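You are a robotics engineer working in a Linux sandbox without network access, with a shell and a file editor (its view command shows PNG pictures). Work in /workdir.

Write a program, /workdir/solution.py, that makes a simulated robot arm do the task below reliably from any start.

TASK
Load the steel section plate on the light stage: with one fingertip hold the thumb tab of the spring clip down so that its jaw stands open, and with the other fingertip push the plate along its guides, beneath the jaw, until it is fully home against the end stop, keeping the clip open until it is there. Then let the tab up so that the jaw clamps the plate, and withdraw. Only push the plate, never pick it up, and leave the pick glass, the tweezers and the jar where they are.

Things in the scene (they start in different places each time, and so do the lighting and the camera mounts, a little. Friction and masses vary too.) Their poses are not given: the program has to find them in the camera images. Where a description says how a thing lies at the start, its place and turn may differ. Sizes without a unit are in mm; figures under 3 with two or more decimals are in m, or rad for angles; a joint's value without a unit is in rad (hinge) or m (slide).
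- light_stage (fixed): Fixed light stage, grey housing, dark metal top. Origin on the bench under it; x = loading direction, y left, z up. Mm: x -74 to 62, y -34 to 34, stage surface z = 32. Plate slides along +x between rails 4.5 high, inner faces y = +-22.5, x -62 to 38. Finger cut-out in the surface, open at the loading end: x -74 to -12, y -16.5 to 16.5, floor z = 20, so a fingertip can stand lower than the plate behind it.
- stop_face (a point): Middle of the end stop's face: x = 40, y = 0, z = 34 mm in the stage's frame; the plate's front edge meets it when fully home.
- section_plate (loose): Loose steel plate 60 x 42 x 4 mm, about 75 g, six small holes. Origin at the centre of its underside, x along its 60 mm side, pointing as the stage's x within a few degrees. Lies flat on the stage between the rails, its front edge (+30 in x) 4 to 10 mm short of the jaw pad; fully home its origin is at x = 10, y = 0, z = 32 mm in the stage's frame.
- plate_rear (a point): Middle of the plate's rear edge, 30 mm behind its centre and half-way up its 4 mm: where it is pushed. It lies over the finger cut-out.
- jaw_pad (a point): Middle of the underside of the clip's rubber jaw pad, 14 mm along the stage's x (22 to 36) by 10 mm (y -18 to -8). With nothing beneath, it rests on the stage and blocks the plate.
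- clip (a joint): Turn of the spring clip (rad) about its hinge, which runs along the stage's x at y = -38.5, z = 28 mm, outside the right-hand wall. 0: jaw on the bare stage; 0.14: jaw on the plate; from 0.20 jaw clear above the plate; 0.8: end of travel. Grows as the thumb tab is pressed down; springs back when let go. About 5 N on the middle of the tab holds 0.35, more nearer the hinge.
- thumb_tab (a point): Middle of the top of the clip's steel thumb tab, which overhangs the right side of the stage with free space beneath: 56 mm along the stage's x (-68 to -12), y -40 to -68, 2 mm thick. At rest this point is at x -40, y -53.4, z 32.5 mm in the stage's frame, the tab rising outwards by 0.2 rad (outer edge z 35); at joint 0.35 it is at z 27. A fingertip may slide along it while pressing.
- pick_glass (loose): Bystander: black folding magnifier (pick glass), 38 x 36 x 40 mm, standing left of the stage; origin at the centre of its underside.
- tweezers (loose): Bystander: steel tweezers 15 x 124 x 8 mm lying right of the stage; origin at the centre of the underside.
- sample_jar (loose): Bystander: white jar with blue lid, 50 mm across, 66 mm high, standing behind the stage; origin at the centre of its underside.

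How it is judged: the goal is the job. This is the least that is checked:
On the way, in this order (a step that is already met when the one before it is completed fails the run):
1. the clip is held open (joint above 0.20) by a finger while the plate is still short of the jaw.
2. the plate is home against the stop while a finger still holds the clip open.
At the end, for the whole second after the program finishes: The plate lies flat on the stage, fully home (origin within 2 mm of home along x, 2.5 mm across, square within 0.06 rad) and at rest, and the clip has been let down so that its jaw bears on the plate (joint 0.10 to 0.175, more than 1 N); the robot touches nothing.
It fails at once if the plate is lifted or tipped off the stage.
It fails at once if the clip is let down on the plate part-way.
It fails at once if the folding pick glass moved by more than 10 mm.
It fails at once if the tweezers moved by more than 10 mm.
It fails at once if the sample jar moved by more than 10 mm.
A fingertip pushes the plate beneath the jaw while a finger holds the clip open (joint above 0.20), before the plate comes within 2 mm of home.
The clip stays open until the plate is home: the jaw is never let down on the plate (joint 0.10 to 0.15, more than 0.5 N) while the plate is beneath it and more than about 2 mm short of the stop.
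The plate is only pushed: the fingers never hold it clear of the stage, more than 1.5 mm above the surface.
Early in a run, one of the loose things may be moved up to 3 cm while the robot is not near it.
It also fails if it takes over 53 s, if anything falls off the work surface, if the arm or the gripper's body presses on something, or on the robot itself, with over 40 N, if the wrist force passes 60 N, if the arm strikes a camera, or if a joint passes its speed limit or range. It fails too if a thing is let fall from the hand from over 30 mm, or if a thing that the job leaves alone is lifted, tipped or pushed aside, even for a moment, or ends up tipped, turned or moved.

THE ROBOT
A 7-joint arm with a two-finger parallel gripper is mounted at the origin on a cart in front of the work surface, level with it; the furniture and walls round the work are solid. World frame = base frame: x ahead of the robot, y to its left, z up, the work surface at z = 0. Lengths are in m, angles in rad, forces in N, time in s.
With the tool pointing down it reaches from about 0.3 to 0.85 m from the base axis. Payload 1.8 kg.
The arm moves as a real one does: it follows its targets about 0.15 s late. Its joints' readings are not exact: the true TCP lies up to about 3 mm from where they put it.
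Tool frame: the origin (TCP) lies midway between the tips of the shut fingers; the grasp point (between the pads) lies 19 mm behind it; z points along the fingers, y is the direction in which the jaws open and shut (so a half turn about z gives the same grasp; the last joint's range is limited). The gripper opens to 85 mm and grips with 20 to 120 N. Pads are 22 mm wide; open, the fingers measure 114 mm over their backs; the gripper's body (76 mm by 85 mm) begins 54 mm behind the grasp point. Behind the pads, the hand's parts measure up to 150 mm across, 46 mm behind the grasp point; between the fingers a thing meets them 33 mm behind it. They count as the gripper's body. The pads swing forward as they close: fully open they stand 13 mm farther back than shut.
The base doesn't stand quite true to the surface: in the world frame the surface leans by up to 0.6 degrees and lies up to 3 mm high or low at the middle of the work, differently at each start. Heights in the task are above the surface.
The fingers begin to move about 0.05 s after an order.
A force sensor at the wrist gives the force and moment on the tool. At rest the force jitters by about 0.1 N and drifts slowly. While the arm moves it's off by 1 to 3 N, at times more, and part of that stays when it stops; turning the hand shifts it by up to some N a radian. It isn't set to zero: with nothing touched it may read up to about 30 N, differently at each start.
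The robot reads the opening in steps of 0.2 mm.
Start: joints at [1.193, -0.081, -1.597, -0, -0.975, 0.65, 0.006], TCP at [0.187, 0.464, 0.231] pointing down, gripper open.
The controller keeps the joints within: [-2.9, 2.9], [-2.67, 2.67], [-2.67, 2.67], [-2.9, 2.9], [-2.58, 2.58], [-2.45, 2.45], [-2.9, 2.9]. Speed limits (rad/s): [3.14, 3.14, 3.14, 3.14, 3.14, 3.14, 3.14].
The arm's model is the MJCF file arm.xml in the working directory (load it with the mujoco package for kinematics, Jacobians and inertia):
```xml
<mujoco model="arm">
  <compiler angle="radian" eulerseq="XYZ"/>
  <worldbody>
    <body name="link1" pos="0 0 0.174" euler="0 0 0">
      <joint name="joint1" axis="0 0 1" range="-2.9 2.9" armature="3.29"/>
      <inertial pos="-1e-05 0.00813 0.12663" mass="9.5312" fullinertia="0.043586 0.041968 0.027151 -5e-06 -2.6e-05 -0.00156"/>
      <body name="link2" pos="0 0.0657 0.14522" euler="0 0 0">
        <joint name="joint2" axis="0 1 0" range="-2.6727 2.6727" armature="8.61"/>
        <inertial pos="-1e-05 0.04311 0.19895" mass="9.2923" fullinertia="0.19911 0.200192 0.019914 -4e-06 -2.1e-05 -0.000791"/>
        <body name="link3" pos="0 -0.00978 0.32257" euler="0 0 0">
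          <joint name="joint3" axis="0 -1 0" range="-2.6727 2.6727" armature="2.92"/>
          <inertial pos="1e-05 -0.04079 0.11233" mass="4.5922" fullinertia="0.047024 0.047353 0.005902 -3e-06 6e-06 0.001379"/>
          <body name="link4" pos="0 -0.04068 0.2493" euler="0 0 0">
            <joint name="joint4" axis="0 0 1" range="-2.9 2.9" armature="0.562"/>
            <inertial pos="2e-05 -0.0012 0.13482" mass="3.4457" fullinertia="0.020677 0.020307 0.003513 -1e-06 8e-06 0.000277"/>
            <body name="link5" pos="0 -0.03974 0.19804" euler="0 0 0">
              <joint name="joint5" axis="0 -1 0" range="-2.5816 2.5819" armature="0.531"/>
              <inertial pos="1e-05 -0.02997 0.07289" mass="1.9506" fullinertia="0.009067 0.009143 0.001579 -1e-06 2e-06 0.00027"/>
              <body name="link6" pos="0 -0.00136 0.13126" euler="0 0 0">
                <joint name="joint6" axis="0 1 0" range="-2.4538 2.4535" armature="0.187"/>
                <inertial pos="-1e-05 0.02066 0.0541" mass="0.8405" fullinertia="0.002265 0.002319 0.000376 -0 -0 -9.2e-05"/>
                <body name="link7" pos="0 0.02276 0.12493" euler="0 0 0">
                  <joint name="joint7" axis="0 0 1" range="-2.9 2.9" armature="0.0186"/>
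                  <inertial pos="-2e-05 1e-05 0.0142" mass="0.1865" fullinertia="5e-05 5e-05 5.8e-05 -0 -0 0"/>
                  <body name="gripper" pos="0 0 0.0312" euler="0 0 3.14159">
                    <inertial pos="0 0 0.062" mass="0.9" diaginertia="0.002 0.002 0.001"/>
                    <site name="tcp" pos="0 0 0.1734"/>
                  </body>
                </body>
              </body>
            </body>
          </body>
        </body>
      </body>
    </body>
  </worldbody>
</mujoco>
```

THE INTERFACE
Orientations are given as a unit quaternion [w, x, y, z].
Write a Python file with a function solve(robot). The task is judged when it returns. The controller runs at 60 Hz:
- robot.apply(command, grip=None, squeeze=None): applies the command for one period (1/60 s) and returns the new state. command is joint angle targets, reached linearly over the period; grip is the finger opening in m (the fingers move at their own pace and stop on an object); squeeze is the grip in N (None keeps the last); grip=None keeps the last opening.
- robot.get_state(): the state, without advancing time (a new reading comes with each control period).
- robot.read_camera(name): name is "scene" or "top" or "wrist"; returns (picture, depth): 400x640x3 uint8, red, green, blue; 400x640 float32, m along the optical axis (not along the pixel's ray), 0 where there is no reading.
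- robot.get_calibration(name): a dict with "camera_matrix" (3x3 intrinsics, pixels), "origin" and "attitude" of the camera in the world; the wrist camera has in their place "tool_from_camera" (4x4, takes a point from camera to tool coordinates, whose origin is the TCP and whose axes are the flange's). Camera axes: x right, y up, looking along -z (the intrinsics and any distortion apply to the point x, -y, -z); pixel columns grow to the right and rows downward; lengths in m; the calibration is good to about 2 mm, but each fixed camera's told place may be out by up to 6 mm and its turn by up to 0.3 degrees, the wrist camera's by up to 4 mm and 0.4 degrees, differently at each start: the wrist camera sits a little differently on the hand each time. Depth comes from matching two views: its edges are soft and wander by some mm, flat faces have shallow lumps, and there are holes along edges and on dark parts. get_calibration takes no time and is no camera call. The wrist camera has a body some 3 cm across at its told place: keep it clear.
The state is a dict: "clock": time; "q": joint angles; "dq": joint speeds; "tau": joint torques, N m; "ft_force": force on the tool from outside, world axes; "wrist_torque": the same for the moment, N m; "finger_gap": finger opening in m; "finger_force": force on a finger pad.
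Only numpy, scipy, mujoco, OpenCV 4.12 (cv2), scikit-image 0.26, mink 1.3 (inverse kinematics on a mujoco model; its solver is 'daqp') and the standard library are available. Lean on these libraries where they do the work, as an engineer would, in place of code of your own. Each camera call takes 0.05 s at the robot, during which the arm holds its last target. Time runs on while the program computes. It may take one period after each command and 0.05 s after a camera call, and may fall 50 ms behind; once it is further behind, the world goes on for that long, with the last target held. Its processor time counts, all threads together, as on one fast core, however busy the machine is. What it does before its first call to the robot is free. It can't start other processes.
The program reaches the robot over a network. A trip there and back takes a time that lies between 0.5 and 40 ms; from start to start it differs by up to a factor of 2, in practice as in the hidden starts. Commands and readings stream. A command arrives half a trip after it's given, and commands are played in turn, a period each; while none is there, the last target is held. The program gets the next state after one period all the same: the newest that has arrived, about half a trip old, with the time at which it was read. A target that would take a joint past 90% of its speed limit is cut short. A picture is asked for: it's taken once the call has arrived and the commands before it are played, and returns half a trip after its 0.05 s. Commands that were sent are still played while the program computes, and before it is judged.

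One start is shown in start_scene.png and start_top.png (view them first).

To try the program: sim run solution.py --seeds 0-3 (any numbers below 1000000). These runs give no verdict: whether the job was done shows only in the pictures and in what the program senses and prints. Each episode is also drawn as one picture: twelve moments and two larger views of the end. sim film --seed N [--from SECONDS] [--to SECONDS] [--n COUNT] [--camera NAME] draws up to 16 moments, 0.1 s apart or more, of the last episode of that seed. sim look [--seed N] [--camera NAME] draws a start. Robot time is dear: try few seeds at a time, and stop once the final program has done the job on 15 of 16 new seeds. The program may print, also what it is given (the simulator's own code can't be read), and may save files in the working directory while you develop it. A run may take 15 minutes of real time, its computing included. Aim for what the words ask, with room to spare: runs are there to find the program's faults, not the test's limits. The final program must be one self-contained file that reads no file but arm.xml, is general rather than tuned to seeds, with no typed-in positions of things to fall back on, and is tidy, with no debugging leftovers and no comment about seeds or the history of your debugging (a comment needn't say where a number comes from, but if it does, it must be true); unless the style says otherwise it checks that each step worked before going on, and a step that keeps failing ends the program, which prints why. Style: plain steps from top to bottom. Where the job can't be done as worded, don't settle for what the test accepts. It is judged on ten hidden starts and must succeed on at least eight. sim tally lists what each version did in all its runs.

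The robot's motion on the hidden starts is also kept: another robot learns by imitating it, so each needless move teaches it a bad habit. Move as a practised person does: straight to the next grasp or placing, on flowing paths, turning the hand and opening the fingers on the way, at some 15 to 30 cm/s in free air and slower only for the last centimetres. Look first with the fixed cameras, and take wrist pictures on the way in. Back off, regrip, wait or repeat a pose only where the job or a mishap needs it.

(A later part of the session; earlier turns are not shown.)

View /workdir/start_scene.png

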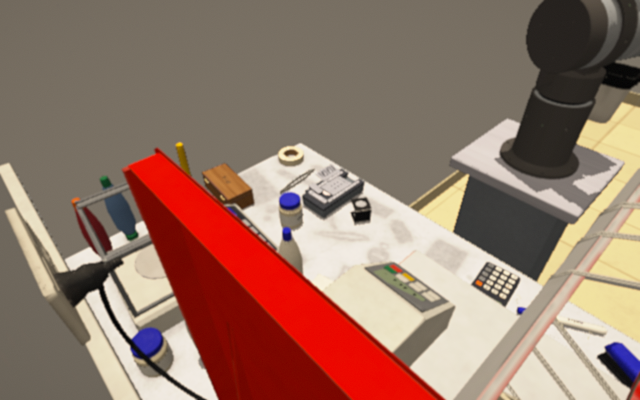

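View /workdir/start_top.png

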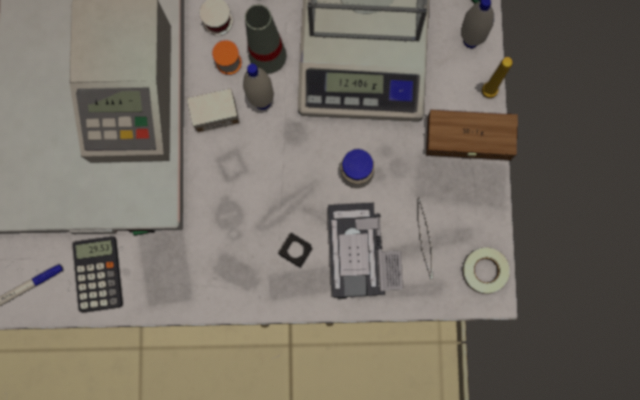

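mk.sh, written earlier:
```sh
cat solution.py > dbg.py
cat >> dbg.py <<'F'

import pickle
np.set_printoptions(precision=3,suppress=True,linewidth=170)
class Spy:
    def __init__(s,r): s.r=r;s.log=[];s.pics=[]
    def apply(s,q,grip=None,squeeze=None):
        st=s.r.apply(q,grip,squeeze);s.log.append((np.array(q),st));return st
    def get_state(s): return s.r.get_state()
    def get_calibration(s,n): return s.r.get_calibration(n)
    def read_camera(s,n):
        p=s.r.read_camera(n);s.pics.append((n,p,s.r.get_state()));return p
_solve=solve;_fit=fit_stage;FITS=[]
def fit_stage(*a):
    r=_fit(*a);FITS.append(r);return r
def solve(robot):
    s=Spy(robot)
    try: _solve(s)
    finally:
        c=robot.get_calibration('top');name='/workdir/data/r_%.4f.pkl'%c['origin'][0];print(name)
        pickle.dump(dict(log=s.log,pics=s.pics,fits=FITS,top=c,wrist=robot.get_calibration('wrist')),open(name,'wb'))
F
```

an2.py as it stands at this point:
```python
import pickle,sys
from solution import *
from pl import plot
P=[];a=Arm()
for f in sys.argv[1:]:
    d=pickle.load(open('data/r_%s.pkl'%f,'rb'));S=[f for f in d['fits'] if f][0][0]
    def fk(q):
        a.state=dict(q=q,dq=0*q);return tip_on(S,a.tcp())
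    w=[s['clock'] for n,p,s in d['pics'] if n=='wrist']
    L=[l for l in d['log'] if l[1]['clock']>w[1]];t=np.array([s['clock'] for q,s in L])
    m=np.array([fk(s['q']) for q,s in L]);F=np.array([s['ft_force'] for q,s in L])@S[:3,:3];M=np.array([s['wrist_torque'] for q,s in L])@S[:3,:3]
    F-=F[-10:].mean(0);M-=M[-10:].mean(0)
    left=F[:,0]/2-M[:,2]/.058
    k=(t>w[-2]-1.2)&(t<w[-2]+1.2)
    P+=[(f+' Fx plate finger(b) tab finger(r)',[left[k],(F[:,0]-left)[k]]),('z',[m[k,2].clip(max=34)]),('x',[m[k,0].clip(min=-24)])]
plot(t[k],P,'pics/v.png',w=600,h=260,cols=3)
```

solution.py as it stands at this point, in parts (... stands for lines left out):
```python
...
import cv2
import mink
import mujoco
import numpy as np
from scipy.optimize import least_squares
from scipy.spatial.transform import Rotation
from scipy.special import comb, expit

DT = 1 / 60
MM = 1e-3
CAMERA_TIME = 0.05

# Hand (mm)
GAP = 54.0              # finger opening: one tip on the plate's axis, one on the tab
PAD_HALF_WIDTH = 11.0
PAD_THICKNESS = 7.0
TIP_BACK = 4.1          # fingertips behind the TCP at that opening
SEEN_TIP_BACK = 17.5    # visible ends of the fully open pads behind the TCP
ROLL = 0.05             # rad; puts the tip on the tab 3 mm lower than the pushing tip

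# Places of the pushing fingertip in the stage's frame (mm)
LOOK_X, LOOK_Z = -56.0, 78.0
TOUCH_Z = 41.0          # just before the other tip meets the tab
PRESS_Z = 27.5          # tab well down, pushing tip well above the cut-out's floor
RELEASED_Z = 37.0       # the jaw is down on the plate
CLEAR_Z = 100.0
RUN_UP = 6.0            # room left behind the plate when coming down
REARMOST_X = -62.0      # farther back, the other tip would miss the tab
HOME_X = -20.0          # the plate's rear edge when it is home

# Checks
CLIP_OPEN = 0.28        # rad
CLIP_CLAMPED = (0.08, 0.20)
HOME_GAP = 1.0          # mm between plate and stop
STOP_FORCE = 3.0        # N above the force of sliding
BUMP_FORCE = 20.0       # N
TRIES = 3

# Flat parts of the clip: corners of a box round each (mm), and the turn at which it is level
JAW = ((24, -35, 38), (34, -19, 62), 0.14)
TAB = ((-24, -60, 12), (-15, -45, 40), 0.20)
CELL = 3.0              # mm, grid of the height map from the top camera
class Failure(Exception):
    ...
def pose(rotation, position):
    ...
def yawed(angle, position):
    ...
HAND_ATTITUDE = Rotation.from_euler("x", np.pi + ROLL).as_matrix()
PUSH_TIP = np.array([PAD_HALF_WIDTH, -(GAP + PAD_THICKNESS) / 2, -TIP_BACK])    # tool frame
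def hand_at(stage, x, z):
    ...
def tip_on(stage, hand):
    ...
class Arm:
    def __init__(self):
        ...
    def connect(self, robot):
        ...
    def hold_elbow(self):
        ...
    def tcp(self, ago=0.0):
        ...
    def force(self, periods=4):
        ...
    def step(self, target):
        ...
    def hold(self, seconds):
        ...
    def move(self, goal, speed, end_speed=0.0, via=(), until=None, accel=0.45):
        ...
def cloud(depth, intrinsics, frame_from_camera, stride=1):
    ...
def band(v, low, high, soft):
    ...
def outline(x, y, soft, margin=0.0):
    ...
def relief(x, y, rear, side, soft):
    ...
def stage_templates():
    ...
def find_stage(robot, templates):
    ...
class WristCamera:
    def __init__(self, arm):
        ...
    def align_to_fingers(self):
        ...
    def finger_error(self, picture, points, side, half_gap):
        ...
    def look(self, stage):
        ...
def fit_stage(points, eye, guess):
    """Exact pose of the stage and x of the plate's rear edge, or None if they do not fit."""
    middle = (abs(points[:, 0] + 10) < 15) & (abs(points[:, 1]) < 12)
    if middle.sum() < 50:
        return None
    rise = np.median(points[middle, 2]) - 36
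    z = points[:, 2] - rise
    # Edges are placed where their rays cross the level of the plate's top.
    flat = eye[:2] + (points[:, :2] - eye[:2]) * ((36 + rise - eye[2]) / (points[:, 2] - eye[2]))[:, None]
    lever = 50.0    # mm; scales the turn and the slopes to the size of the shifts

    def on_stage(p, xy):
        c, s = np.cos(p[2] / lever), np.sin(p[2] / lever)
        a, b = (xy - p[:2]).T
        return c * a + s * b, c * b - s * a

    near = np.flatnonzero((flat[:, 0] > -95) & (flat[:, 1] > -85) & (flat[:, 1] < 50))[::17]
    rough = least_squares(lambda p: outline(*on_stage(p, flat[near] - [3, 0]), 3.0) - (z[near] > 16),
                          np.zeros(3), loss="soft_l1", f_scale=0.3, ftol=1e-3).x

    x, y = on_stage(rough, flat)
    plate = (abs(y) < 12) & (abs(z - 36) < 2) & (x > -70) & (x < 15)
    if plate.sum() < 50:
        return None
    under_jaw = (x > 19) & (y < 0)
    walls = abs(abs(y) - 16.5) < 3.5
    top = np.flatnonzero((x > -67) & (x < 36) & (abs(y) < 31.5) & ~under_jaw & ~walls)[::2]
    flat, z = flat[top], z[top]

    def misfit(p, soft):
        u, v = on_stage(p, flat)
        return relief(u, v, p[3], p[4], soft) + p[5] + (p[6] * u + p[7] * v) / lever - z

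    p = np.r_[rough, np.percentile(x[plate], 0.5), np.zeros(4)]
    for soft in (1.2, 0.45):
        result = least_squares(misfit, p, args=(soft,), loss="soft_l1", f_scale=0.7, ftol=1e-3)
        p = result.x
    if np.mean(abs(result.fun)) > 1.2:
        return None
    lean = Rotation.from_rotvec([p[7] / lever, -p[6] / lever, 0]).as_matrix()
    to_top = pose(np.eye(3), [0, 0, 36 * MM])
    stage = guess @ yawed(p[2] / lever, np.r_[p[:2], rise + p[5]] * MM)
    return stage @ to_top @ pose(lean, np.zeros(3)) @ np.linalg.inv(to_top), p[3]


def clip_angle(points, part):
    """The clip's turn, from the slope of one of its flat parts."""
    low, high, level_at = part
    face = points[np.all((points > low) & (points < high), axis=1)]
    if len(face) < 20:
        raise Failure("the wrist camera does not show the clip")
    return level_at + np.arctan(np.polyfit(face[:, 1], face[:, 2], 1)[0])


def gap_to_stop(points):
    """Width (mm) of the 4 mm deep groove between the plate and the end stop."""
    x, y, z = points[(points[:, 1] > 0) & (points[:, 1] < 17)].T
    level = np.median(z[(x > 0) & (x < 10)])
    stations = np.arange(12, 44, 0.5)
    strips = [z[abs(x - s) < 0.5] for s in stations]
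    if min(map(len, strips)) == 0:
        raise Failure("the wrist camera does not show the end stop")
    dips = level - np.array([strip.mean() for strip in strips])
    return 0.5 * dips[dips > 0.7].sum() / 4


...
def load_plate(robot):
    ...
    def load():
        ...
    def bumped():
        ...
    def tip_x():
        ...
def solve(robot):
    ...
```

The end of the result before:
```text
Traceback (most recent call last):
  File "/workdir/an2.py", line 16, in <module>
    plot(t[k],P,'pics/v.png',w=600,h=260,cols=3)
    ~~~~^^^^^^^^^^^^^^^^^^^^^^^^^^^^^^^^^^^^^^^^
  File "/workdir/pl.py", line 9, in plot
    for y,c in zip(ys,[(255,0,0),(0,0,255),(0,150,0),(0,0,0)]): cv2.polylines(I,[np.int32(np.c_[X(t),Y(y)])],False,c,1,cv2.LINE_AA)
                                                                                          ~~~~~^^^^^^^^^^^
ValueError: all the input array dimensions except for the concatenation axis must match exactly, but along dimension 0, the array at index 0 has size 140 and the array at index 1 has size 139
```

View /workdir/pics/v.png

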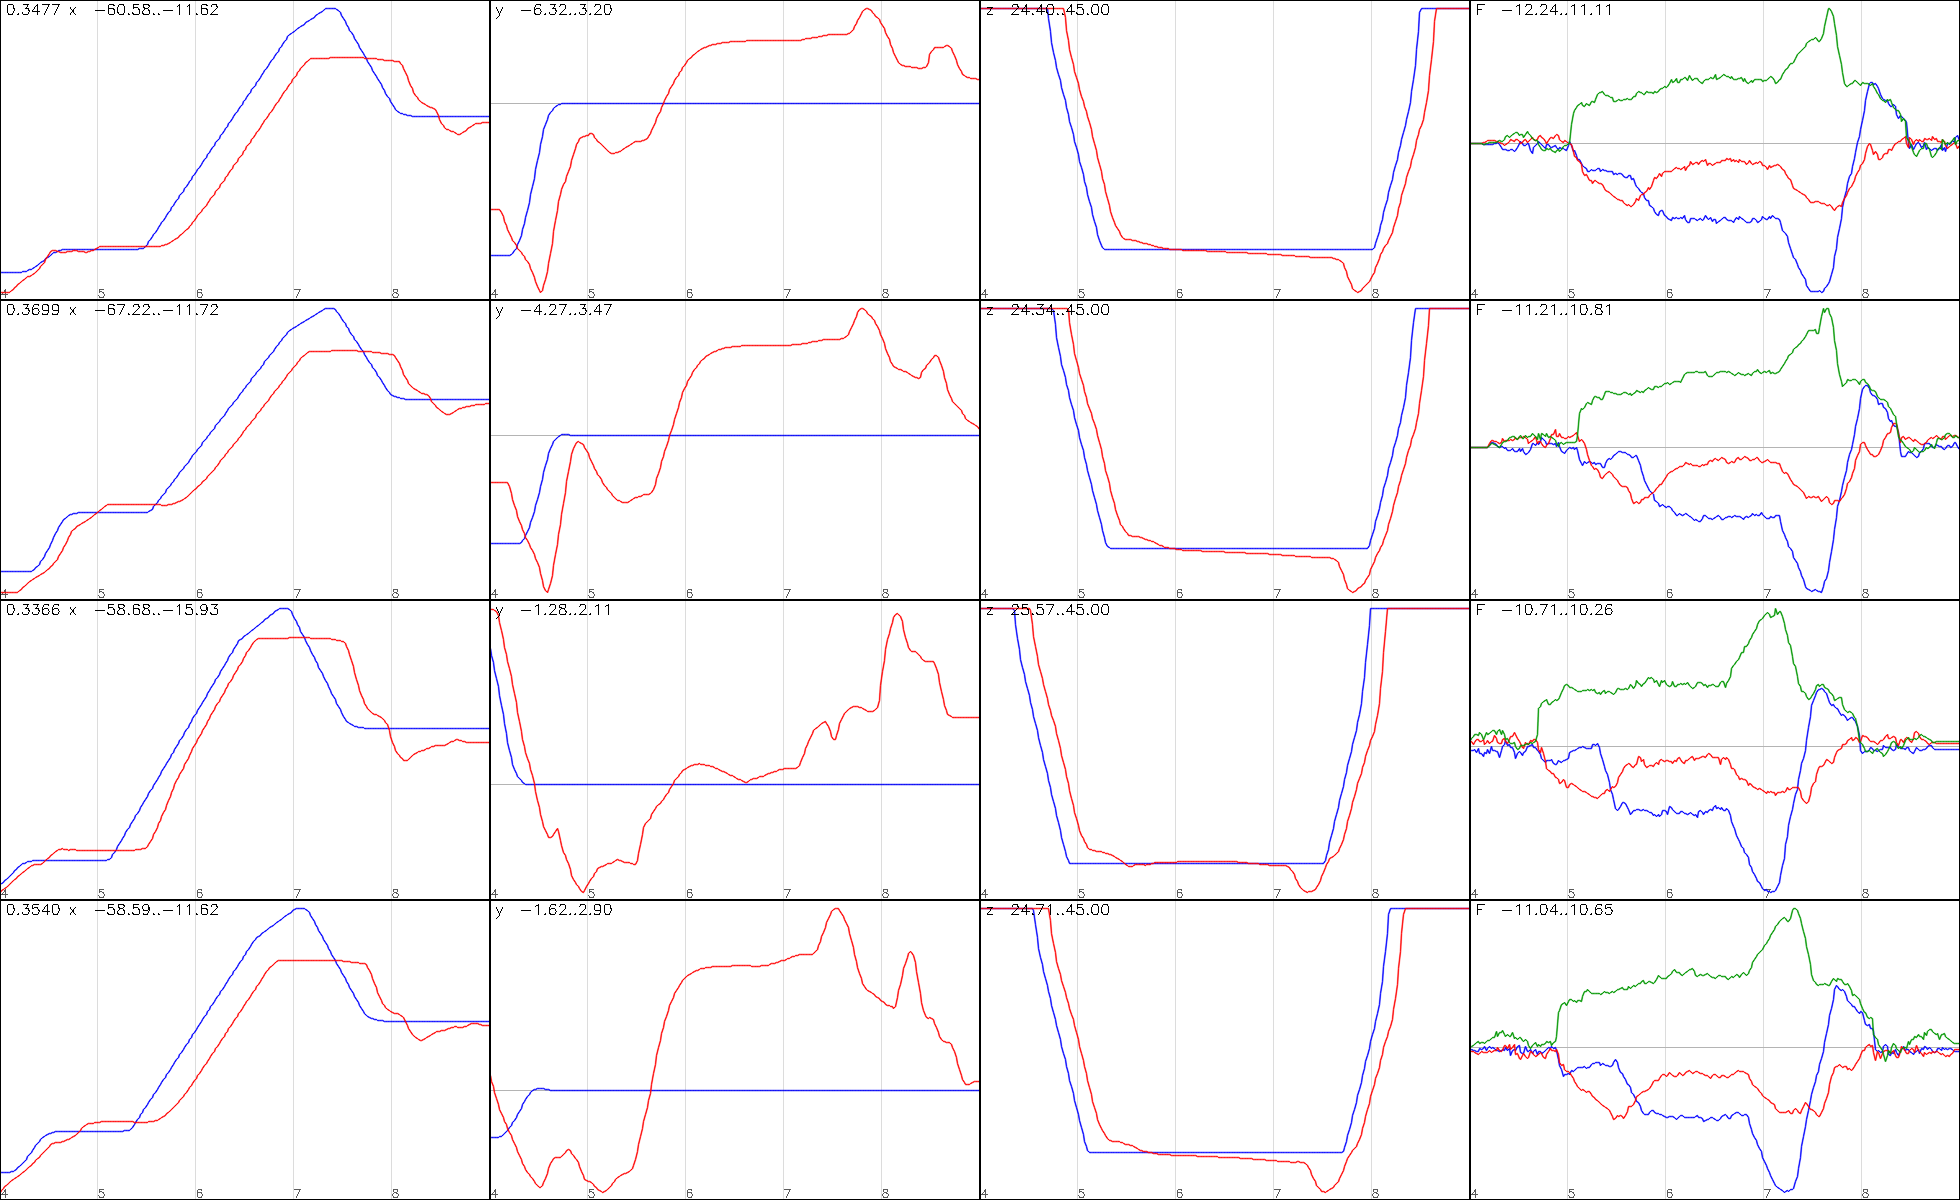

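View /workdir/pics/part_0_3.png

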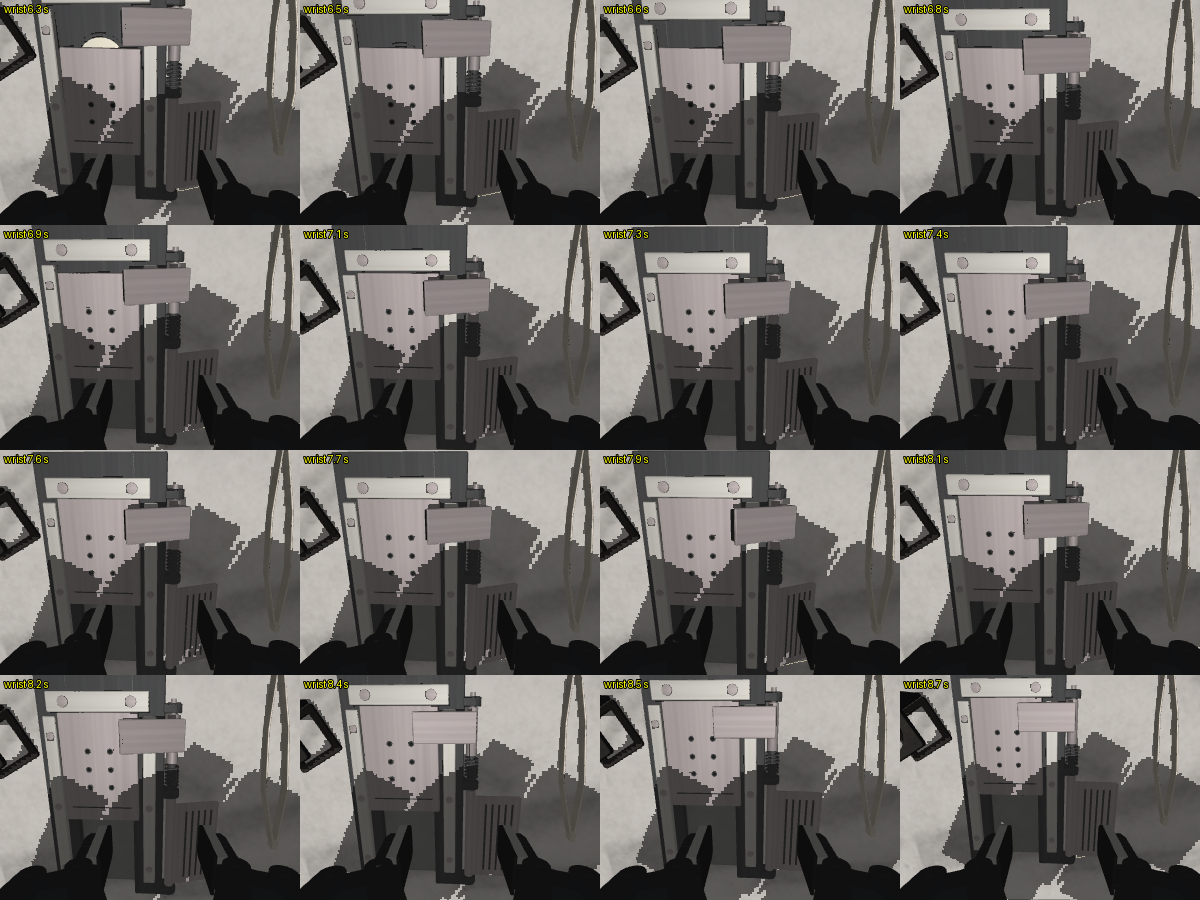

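```bash
cd /workdir; sed -i 's/k=(t>w\[-2\]-1.2)&(t<w\[-2\]+1.2)/i=np.searchsorted(t,w[-2]);k=slice(i-70,i+70)/' an2.py; python an2.py 0.3477 0.3699 0.3366 0.3540
```

View /workdir/pics/v.png

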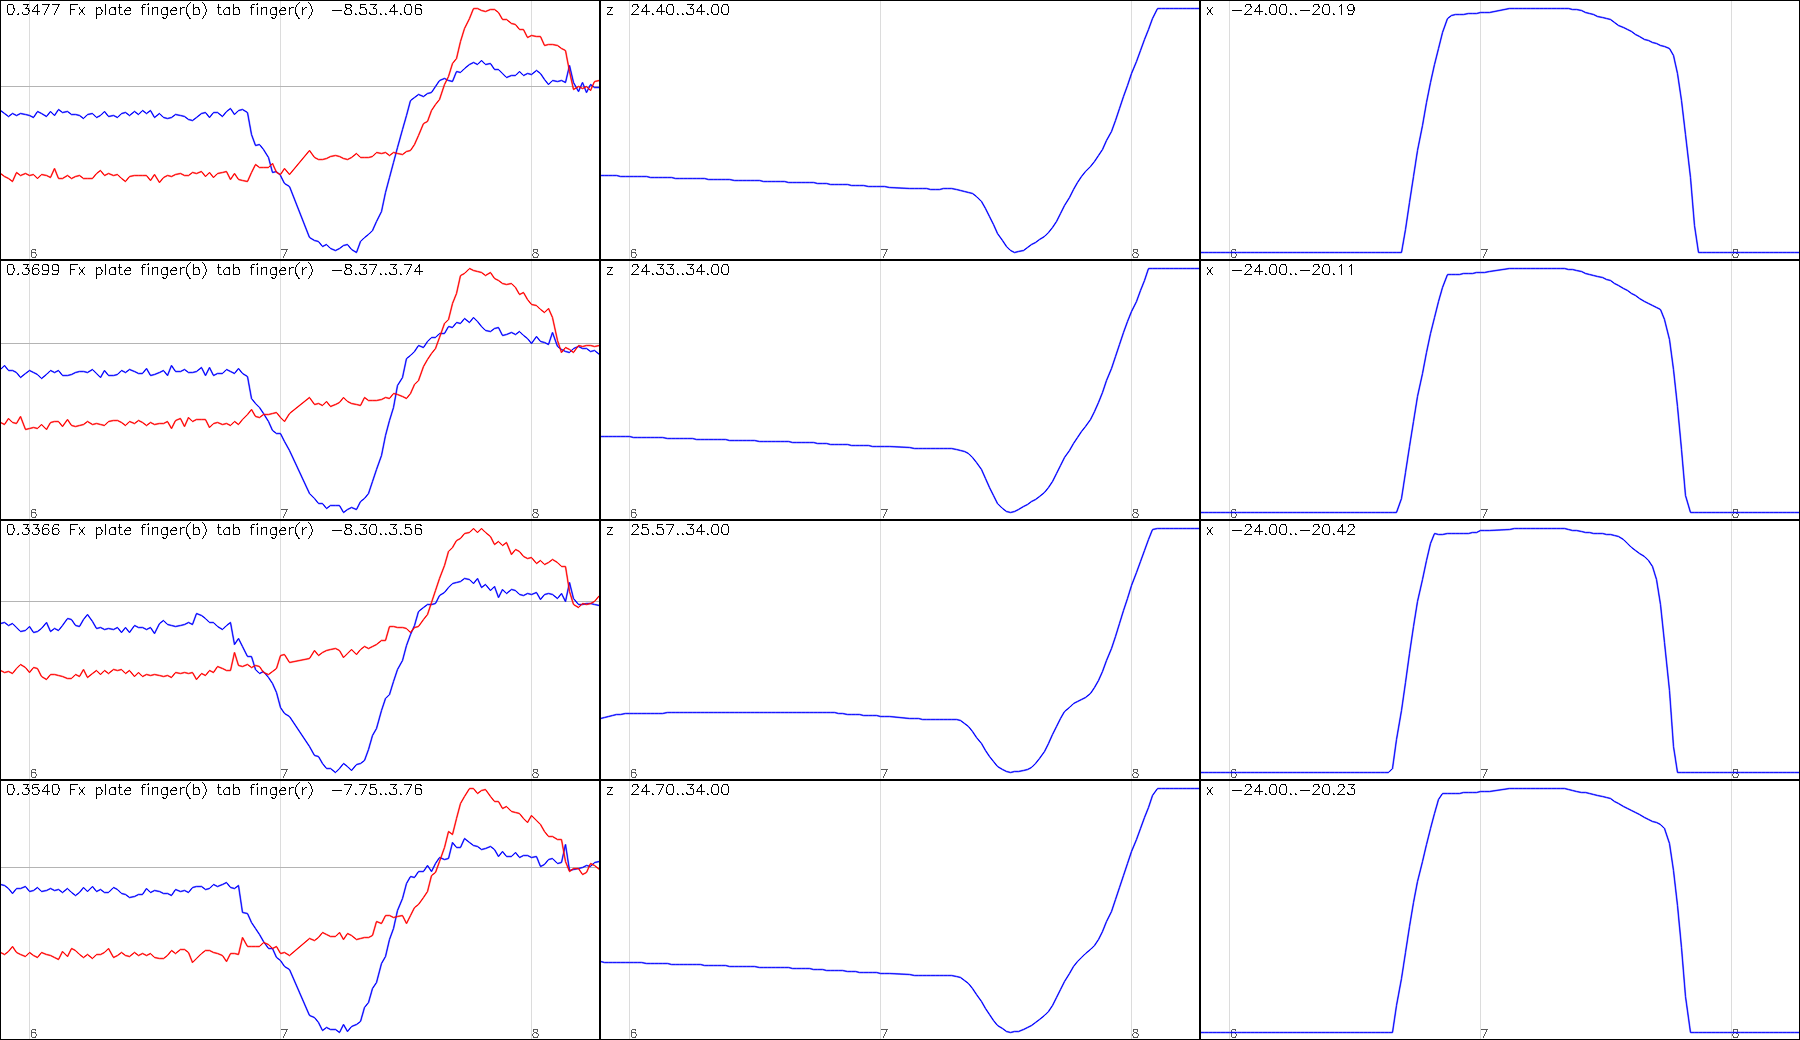

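```bash
cd /workdir; python - <<'E'
s=open('solution.py').read()
def rep(a,b):
    global s
    assert s.count(a)==1,a
    s=s.replace(a,b)
rep('GAP = 54.0','GAP = 56.0');rep('TIP_BACK = 4.1 ','TIP_BACK = 4.5 ')
rep('CLIP_OPEN = 0.28','CLIP_OPEN = 0.26')
rep('HOME_GAP = 1.0          # mm between plate and stop','HOME_GAP = 0.5          # mm seen between plate and stop')
rep('''between the plate and the end stop."""''','''between the plate and the end stop.

    The depth picture's soft edges make it read about 1 mm too narrow.
    """''')
rep('''def clip_angle''','''def clip_angle''')
rep('"""Exact pose of the stage','"""Refined pose of the stage')
rep("flat[near] - [3, 0]","flat[near] - [3, 0]")
rep("    near = np.flatnonzero(","    # First the outline, whose rear edge looks some 3 mm short, then the relief of the top.\n    near = np.flatnonzero(")
open('solution.py','w').write(s)
E
cat > fe.py <<'E'
import pickle,glob
from solution import *
np.set_printoptions(precision=2,suppress=True,linewidth=170)
for f in sorted(glob.glob('data/r_*')):
    d=pickle.load(open(f,'rb'));c=WristCamera.__new__(WristCamera);c.intrinsics=d['wrist']['camera_matrix'];c.mount=d['wrist']['tool_from_camera']
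    n,(im,dp),st=d['pics'][0];p=cloud(dp,c.intrinsics,c.mount);p=p[(p[:,2]>-45)&(p[:,2]<-28)]
    print(f,[c.finger_error(im,p,s,st['finger_gap']*500) for s in(1,-1)])
E
sh mk.sh; sim run dbg.py --seeds 7-9; python fe.py; sed -n '/the job/,$p' solution.py
```

```text
seed 7: ran (10.13 s, 0.12 s of it while the program computed)
  peaks (forces smoothed over 0.04 s; joint_speed as a share of its limit): {'wrist_N': 13.53, 'joint_speed': 0.27}
  printed:
    (array([ 0.527, -0.187,  0.   ]), 'yaw -17 rear -45.9')
    angle 0.358 | gap 0.00 | angle 0.444 | gap 0.00 | angle 0.149 | Plate clamped at home (gap 0.0 mm, clip 0.15 rad).
    /workdir/data/r_0.3548.pkl
seed 8: ran (9.87 s, 0.23 s of it while the program computed)
  peaks (forces smoothed over 0.04 s; joint_speed as a share of its limit): {'wrist_N': 12.95, 'joint_speed': 0.28}
  printed:
    (array([ 0.492, -0.165, -0.001]), 'yaw 6 rear -42.9')
    angle 0.356 | gap 0.00 | angle 0.439 | gap 0.00 | angle 0.127 | Plate clamped at home (gap 0.0 mm, clip 0.13 rad).
    /workdir/data/r_0.3400.pkl
seed 9: ran (10.04 s, 0.2 s of it while the program computed)
  peaks (forces smoothed over 0.04 s; joint_speed as a share of its limit): {'wrist_N': 13.55, 'joint_speed': 0.27}
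  printed:
    (array([ 0.529, -0.181, -0.002]), 'yaw 5 rear -43.7')
    angle 0.348 | gap 0.00 | angle 0.414 | gap 0.00 | angle 0.135 | Plate clamped at home (gap 0.0 mm, clip 0.14 rad).
    /workdir/data/r_0.3432.pkl
seed 7 drawn, picture: /workdir/pics/film_20_7.png
seed 8 drawn, picture: /workdir/pics/film_20_8.png
seed 9 drawn, picture: /workdir/pics/film_20_9.png
3 run
data/r_0.3366.pkl [array([2.7, 1. , 2. ]), array([2.85, 1.15, 1.6 ])]
data/r_0.3400.pkl [array([-1.08, -1.46, -0.9 ]), array([-0.89, -1.23, -0.3 ])]
data/r_0.3432.pkl [array([ 0.16,  1.54, -0.9 ]), array([-0.15,  1.81, -0.3 ])]
data/r_0.3436.pkl [array([-3.13,  0.57,  1.4 ]), array([-2.95,  0.63,  1.6 ])]
data/r_0.3477.pkl [array([ 0.09,  0.38, -1.1 ]), array([ 0.28,  0.08, -1.1 ])]
data/r_0.3540.pkl [array([ 0.28,  1.18, -2.4 ]), array([-0.11,  1.25, -2.4 ])]
data/r_0.3548.pkl [array([ 0.13, -1.04, -0.6 ]), array([-0.37, -1.07, -0.4 ])]
data/r_0.3602.pkl [array([-2.04,  1.54, -0.1 ]), array([-2.36,  1.31, -0.6 ])]
data/r_0.3699.pkl [array([1.  , 0.04, 3.6 ]), array([0.55, 0.09, 3.8 ])]
data/r_0.3709.pkl [array([-1.53, -2.5 ,  0.3 ]), array([-1.56, -2.44, -0.3 ])]
# ---------------------------------------------------------------- the job

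def load_plate(robot):
    arm, templates = Arm(), stage_templates()
    arm.connect(robot)
    camera = WristCamera(arm)

    # 1. Look before moving.
    camera.align_to_fingers()
    stage = find_stage(robot, templates)

    # 2. Swing over to the loading end, setting the fingers on the way.
    arm.move(hand_at(stage, LOOK_X, LOOK_Z), 0.28, accel=0.35,
             via=[hand_at(stage, LOOK_X - 30, LOOK_Z + 90)])
    arm.hold_elbow()
    arm.hold(0.1)

    # 3. Measure the stage and the plate from close by.
    for _ in range(TRIES):
        fit = fit_stage(*camera.look(stage), stage)
        if fit is not None:
            break
    else:
        raise Failure("the wrist camera does not show the plate on the stage")
    stage, rear = fit
    if not REARMOST_X + 3 < rear < HOME_X:
        raise Failure(f"the plate's rear edge is out of reach, at x = {rear:.0f} mm")
    x, z = max(rear - RUN_UP, REARMOST_X), PRESS_Z
    unloaded = arm.force()

    def load():
        return (arm.force() - unloaded) @ stage[:3, :3]

    def bumped():
        return np.linalg.norm(load()) > BUMP_FORCE

    def tip_x():
        return tip_on(stage, arm.tcp())[0]

    # 4. Come down behind the plate and press the tab until the clip is seen open.
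    if not arm.move(hand_at(stage, x, TOUCH_Z), 0.15, end_speed=0.03, until=bumped,
                    via=[hand_at(stage, x, TOUCH_Z + 20)]):
        raise Failure("a finger met something above the stage")
    for _ in range(TRIES):
        if not arm.move(hand_at(stage, x, z), 0.03, until=bumped):
            raise Failure("a finger met something hard while pressing the tab")
        arm.hold(0.1)
        angle = clip_angle(camera.look(stage)[0], TAB)
        if angle > CLIP_OPEN:
            break
        z -= 2.0
    else:
        raise Failure(f"the clip does not open (it is at {angle:.2f} rad)")

    # 5. Push the plate to the stop. The wrist gives about 1 mm per N, so the
    #    target runs ahead of the fingertip and the force ends the push.
    beyond = hand_at(stage, HOME_X + 18, z)
    arm.move(beyond, 0.025, until=lambda: tip_x() > HOME_X - 5 or bumped())
    resistance = -(arm.force(15) - unloaded) @ stage[:3, 0]
    for _ in range(TRIES):
        resistance += STOP_FORCE
        arm.move(beyond, 0.012, until=lambda: -load()[0] > resistance or bumped())
        points, _ = camera.look(stage)
        gap, angle = gap_to_stop(points), clip_angle(points, JAW)
        if gap < HOME_GAP and abs(tip_x() - HOME_X) < 4:
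            break
    else:
        raise Failure(f"the plate is stuck {gap:.1f} mm short of the stop; the clip is still held")
    if angle < 0.2:
        raise Failure("the clip closed during the push")

    # 6. Ease off the plate, so the rising finger cannot lift it, let the tab up, withdraw.
    stopped_at = tip_x()
    if arm.move(hand_at(stage, stopped_at - 20, z), 0.03, until=lambda: tip_x() < stopped_at - 0.5):
        raise Failure("the finger does not come away from the plate; the clip is still held")
    x = tip_on(stage, arm.target)[0] - 2
    arm.move(hand_at(stage, x, RELEASED_Z), 0.03, end_speed=0.03, via=[hand_at(stage, x, z)])
    arm.move(hand_at(stage, x, CLEAR_Z), 0.18)
    arm.hold(0.2)

    # 7. Check the result.
    points, _ = camera.look(stage)
    gap, angle = gap_to_stop(points), clip_angle(points, JAW)
    if gap > HOME_GAP or not CLIP_CLAMPED[0] < angle < CLIP_CLAMPED[1]:
        raise Failure(f"the plate is not clamped at home (gap {gap:.1f} mm, clip {angle:.2f} rad)")
    print(f"Plate clamped at home (gap {gap:.1f} mm, clip {angle:.2f} rad).")


def solve(robot):
    try:
        load_plate(robot)
    except Failure as why:
        print("Stopped:", why)
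```

```bash
cd /workdir; sim run solution.py --seeds 100-107 | grep -v -e drawn -e printed; sim run solution.py --seeds 108-115 | grep -v -e drawn -e printed; sim tally; ls -t pics | head -20
```

```text
seed 100: ran (10.12 s, 0.19 s of it while the program computed)
  peaks (forces smoothed over 0.04 s; joint_speed as a share of its limit): {'wrist_N': 13.86, 'joint_speed': 0.27}
    Plate clamped at home (gap 0.0 mm, clip 0.13 rad).
seed 101: ran (10.07 s, 0.18 s of it while the program computed)
  peaks (forces smoothed over 0.04 s; joint_speed as a share of its limit): {'wrist_N': 13.76, 'joint_speed': 0.28}
    Plate clamped at home (gap 0.0 mm, clip 0.13 rad).
seed 102: ran (9.97 s, 0.18 s of it while the program computed)
  peaks (forces smoothed over 0.04 s; joint_speed as a share of its limit): {'wrist_N': 12.78, 'joint_speed': 0.27}
    Plate clamped at home (gap 0.0 mm, clip 0.14 rad).
seed 103: ran (10.22 s, 0.21 s of it while the program computed)
  peaks (forces smoothed over 0.04 s; joint_speed as a share of its limit): {'wrist_N': 13.66, 'joint_speed': 0.3}
    Plate clamped at home (gap 0.0 mm, clip 0.13 rad).
seed 104: ran (10.04 s, 0.26 s of it while the program computed)
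  peaks (forces smoothed over 0.04 s; joint_speed as a share of its limit): {'wrist_N': 13.41, 'joint_speed': 0.28}
    Plate clamped at home (gap 0.0 mm, clip 0.13 rad).
seed 105: ran (9.97 s, 0.21 s of it while the program computed)
  peaks (forces smoothed over 0.04 s; joint_speed as a share of its limit): {'wrist_N': 13.71, 'joint_speed': 0.28}
    Plate clamped at home (gap 0.0 mm, clip 0.13 rad).
seed 106: ran (9.91 s, 0.17 s of it while the program computed)
  peaks (forces smoothed over 0.04 s; joint_speed as a share of its limit): {'wrist_N': 12.22, 'joint_speed': 0.27}
    Plate clamped at home (gap 0.0 mm, clip 0.14 rad).
seed 107: ran (10.04 s, 0.17 s of it while the program computed)
  peaks (forces smoothed over 0.04 s; joint_speed as a share of its limit): {'wrist_N': 15.11, 'joint_speed': 0.28}
    Plate clamped at home (gap 0.0 mm, clip 0.13 rad).
8 run
seed 108: ran (10.09 s, 0.17 s of it while the program computed)
  peaks (forces smoothed over 0.04 s; joint_speed as a share of its limit): {'wrist_N': 12.85, 'joint_speed': 0.27}
    Plate clamped at home (gap 0.0 mm, clip 0.12 rad).
seed 109: ran (9.74 s, 0.17 s of it while the program computed)
  peaks (forces smoothed over 0.04 s; joint_speed as a share of its limit): {'wrist_N': 12.56, 'joint_speed': 0.29}
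    Plate clamped at home (gap 0.0 mm, clip 0.15 rad).
seed 110: ran (10.12 s, 0.18 s of it while the program computed)
  peaks (forces smoothed over 0.04 s; joint_speed as a share of its limit): {'wrist_N': 13.93, 'joint_speed': 0.26}
    Plate clamped at home (gap 0.0 mm, clip 0.15 rad).
seed 111: ran (10.12 s, 0.19 s of it while the program computed)
  peaks (forces smoothed over 0.04 s; joint_speed as a share of its limit): {'wrist_N': 14.05, 'joint_speed': 0.3}
    Plate clamped at home (gap 0.0 mm, clip 0.15 rad).
seed 112: ran (10.12 s, 0.19 s of it while the program computed)
  peaks (forces smoothed over 0.04 s; joint_speed as a share of its limit): {'wrist_N': 13.63, 'joint_speed': 0.26}
    Plate clamped at home (gap 0.0 mm, clip 0.16 rad).
seed 113: ran (9.74 s, 0.17 s of it while the program computed)
  peaks (forces smoothed over 0.04 s; joint_speed as a share of its limit): {'wrist_N': 13.16, 'joint_speed': 0.28}
    Plate clamped at home (gap 0.0 mm, clip 0.12 rad).
seed 114: ran (10.48 s, 0.17 s of it while the program computed)
  peaks (forces smoothed over 0.04 s; joint_speed as a share of its limit): {'wrist_N': 15.65, 'joint_speed': 0.27}
    Plate clamped at home (gap 0.0 mm, clip 0.16 rad).
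seed 115: ran (10.18 s, 0.19 s of it while the program computed)
  peaks (forces smoothed over 0.04 s; joint_speed as a share of its limit): {'wrist_N': 13.68, 'joint_speed': 0.28}
    Plate clamped at home (gap 0.0 mm, clip 0.13 rad).
8 run
version 1, cap.py: 4 runs, on seeds 0-3; peak wrist force 1 N, highest fall 0 mm, largest shift of a thing to be left alone 0 mm
version 2, cap2.py: 4 runs, on seeds 0-3; peak wrist force 1 N, highest fall 0 mm, largest shift of a thing to be left alone 0 mm
version 3, dbg.py: 2 runs, on seeds 0-1; peak wrist force 41 N, highest fall 0 mm, largest shift of a thing to be left alone 0 mm
version 4, dbg.py: 2 runs, on seeds 0-1; peak wrist force 14 N, highest fall 0 mm, largest shift of a thing to be left alone 0 mm
version 5, gaptest.py: 1 runs, on seeds 2; peak wrist force 14 N, highest fall 0 mm, largest shift of a thing to be left alone 0 mm
version 6, dbg.py: 4 runs, on seeds 3-6; peak wrist force 16 N, highest fall 0 mm, largest shift of a thing to be left alone 0 mm
version 7, dbg.py: 3 runs, on seeds 7-9; peak wrist force 14 N, highest fall 0 mm, largest shift of a thing to be left alone 0 mm
version 8, solution.py as it stands: 16 runs, on seeds 100-115; peak wrist force 16 N, highest fall 0 mm, largest shift of a thing to be left alone 0 mm
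film_36_115.png
film_36_114.png
film_36_113.png
film_36_112.png
film_36_111.png
film_36_110.png
film_36_109.png
film_36_108.png
film_28_107.png
film_28_106.png
film_28_105.png
film_28_104.png
film_28_103.png
film_28_102.png
film_28_101.png
film_28_100.png
film_20_9.png
film_20_8.png
film_20_7.png
v.png
```

```bash
cd /workdir; python - <<'E'
import cv2,glob,numpy as np
f=sorted(glob.glob('pics/film_*_1[01][0-9].png'),key=lambda s:s[-7:])
I=[cv2.imread(x)[675:1050,0:480] for x in f]
cv2.imwrite('pics/v.png',np.vstack([np.hstack(I[i:i+4]) for i in range(0,16,4)]))
E
mkdir -p dev; mv an*.py v*.py id*.py cap*.py base.py pl.py fe.py dbg.py gaptest.py mk.sh data dev/; grep -n "print\|seed" solution.py; ls
```

View /workdir/pics/v.png

```text
442:    print(f"Plate clamped at home (gap {gap:.1f} mm, clip {angle:.2f} rad).")
449:        print("Stopped:", why)
arm.xml
dev
pics
solution.py
start_scene.png
start_top.png
```

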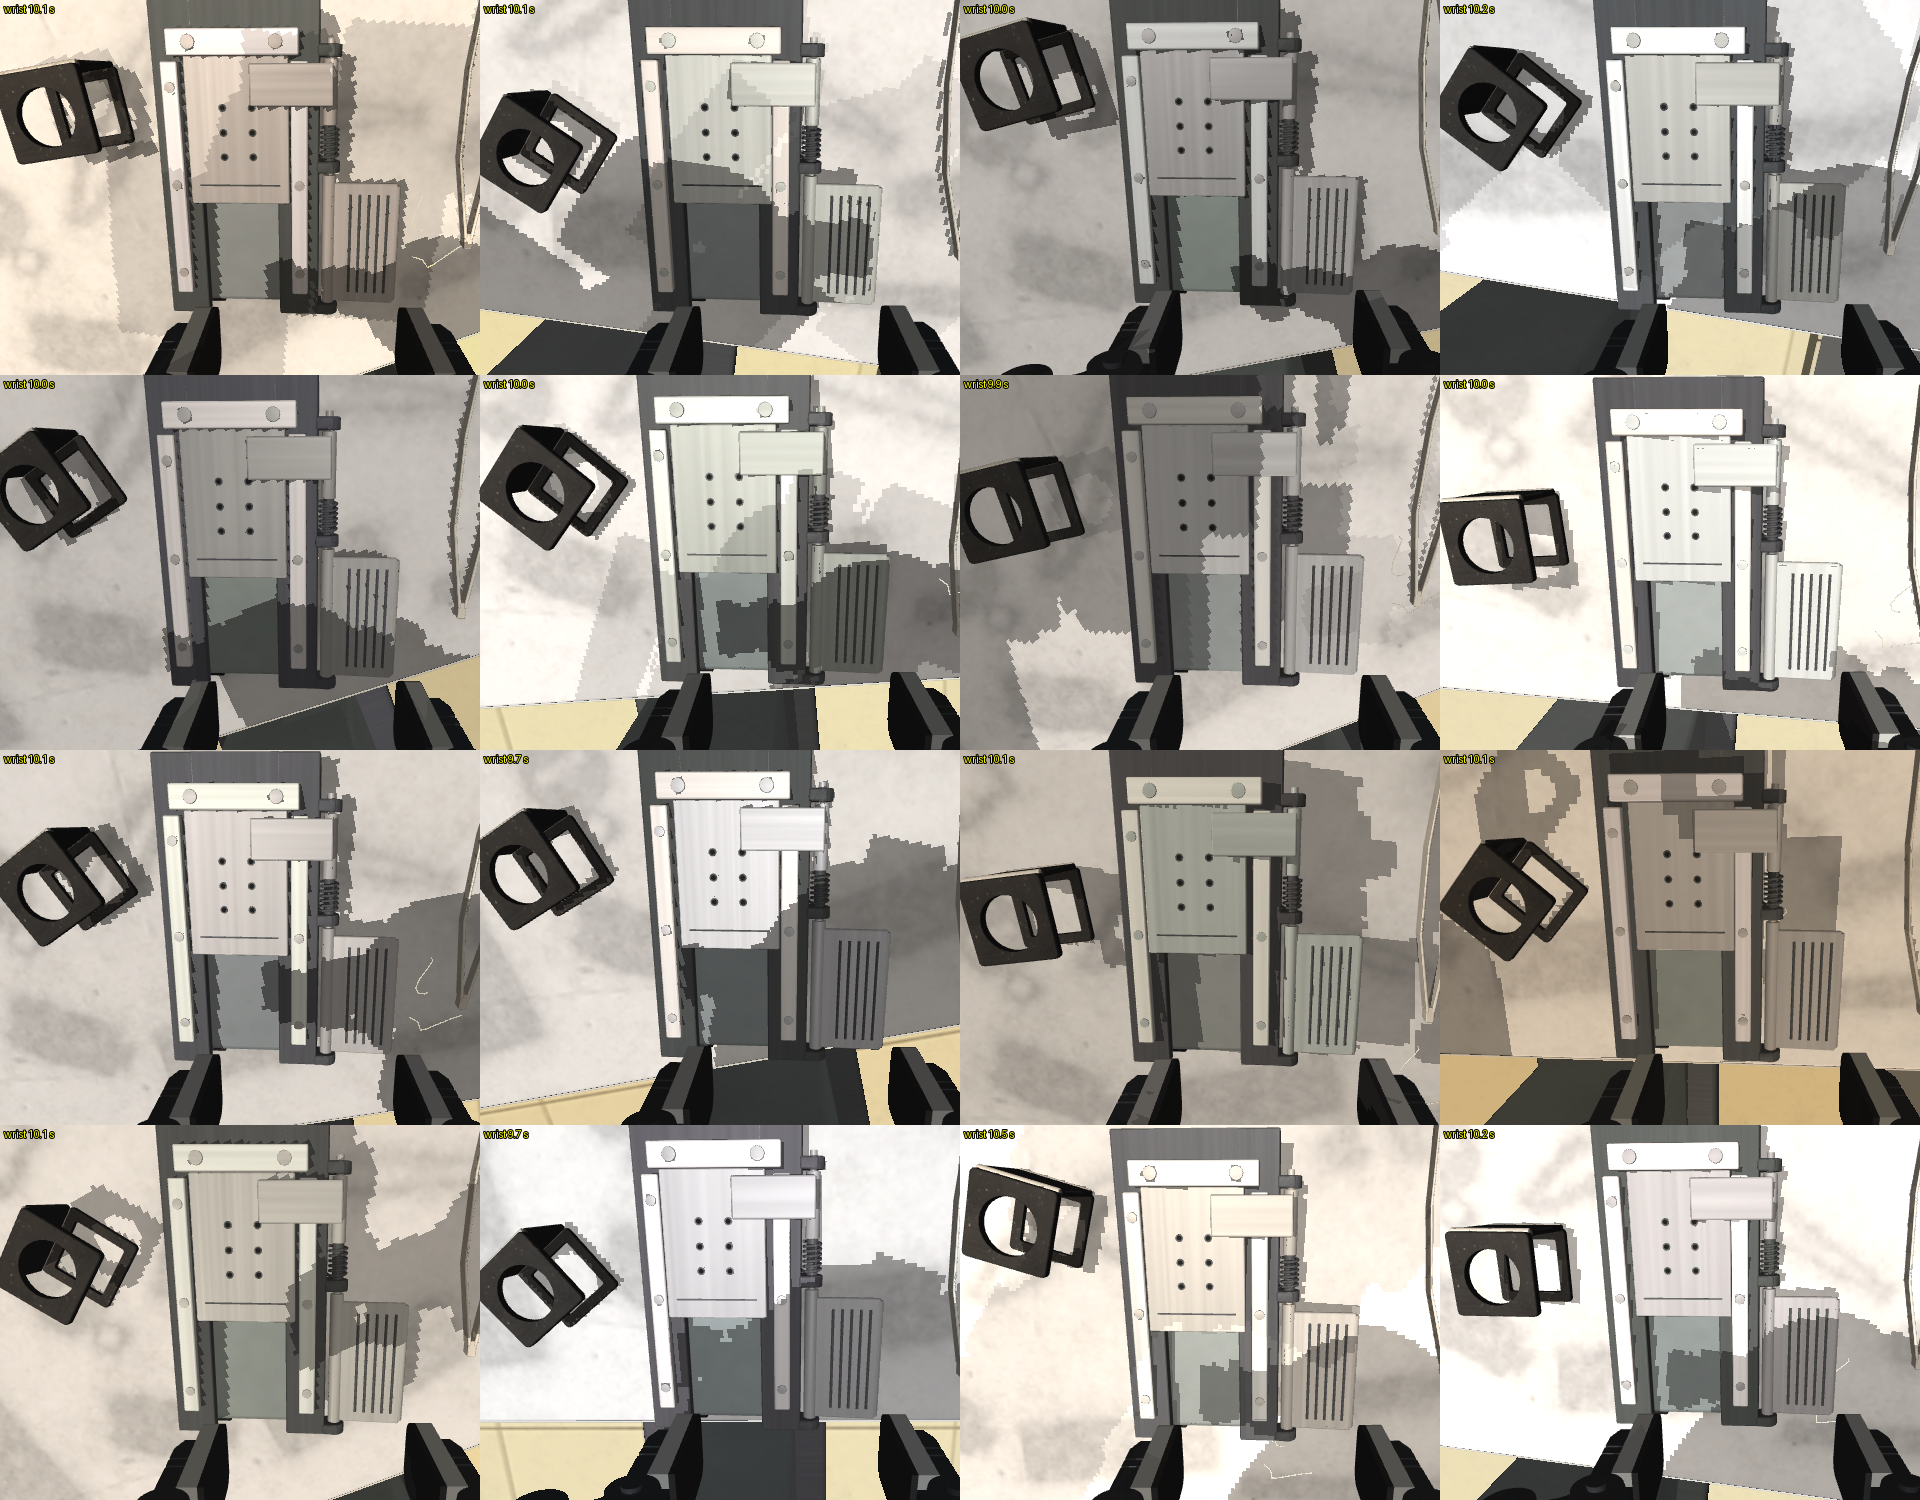

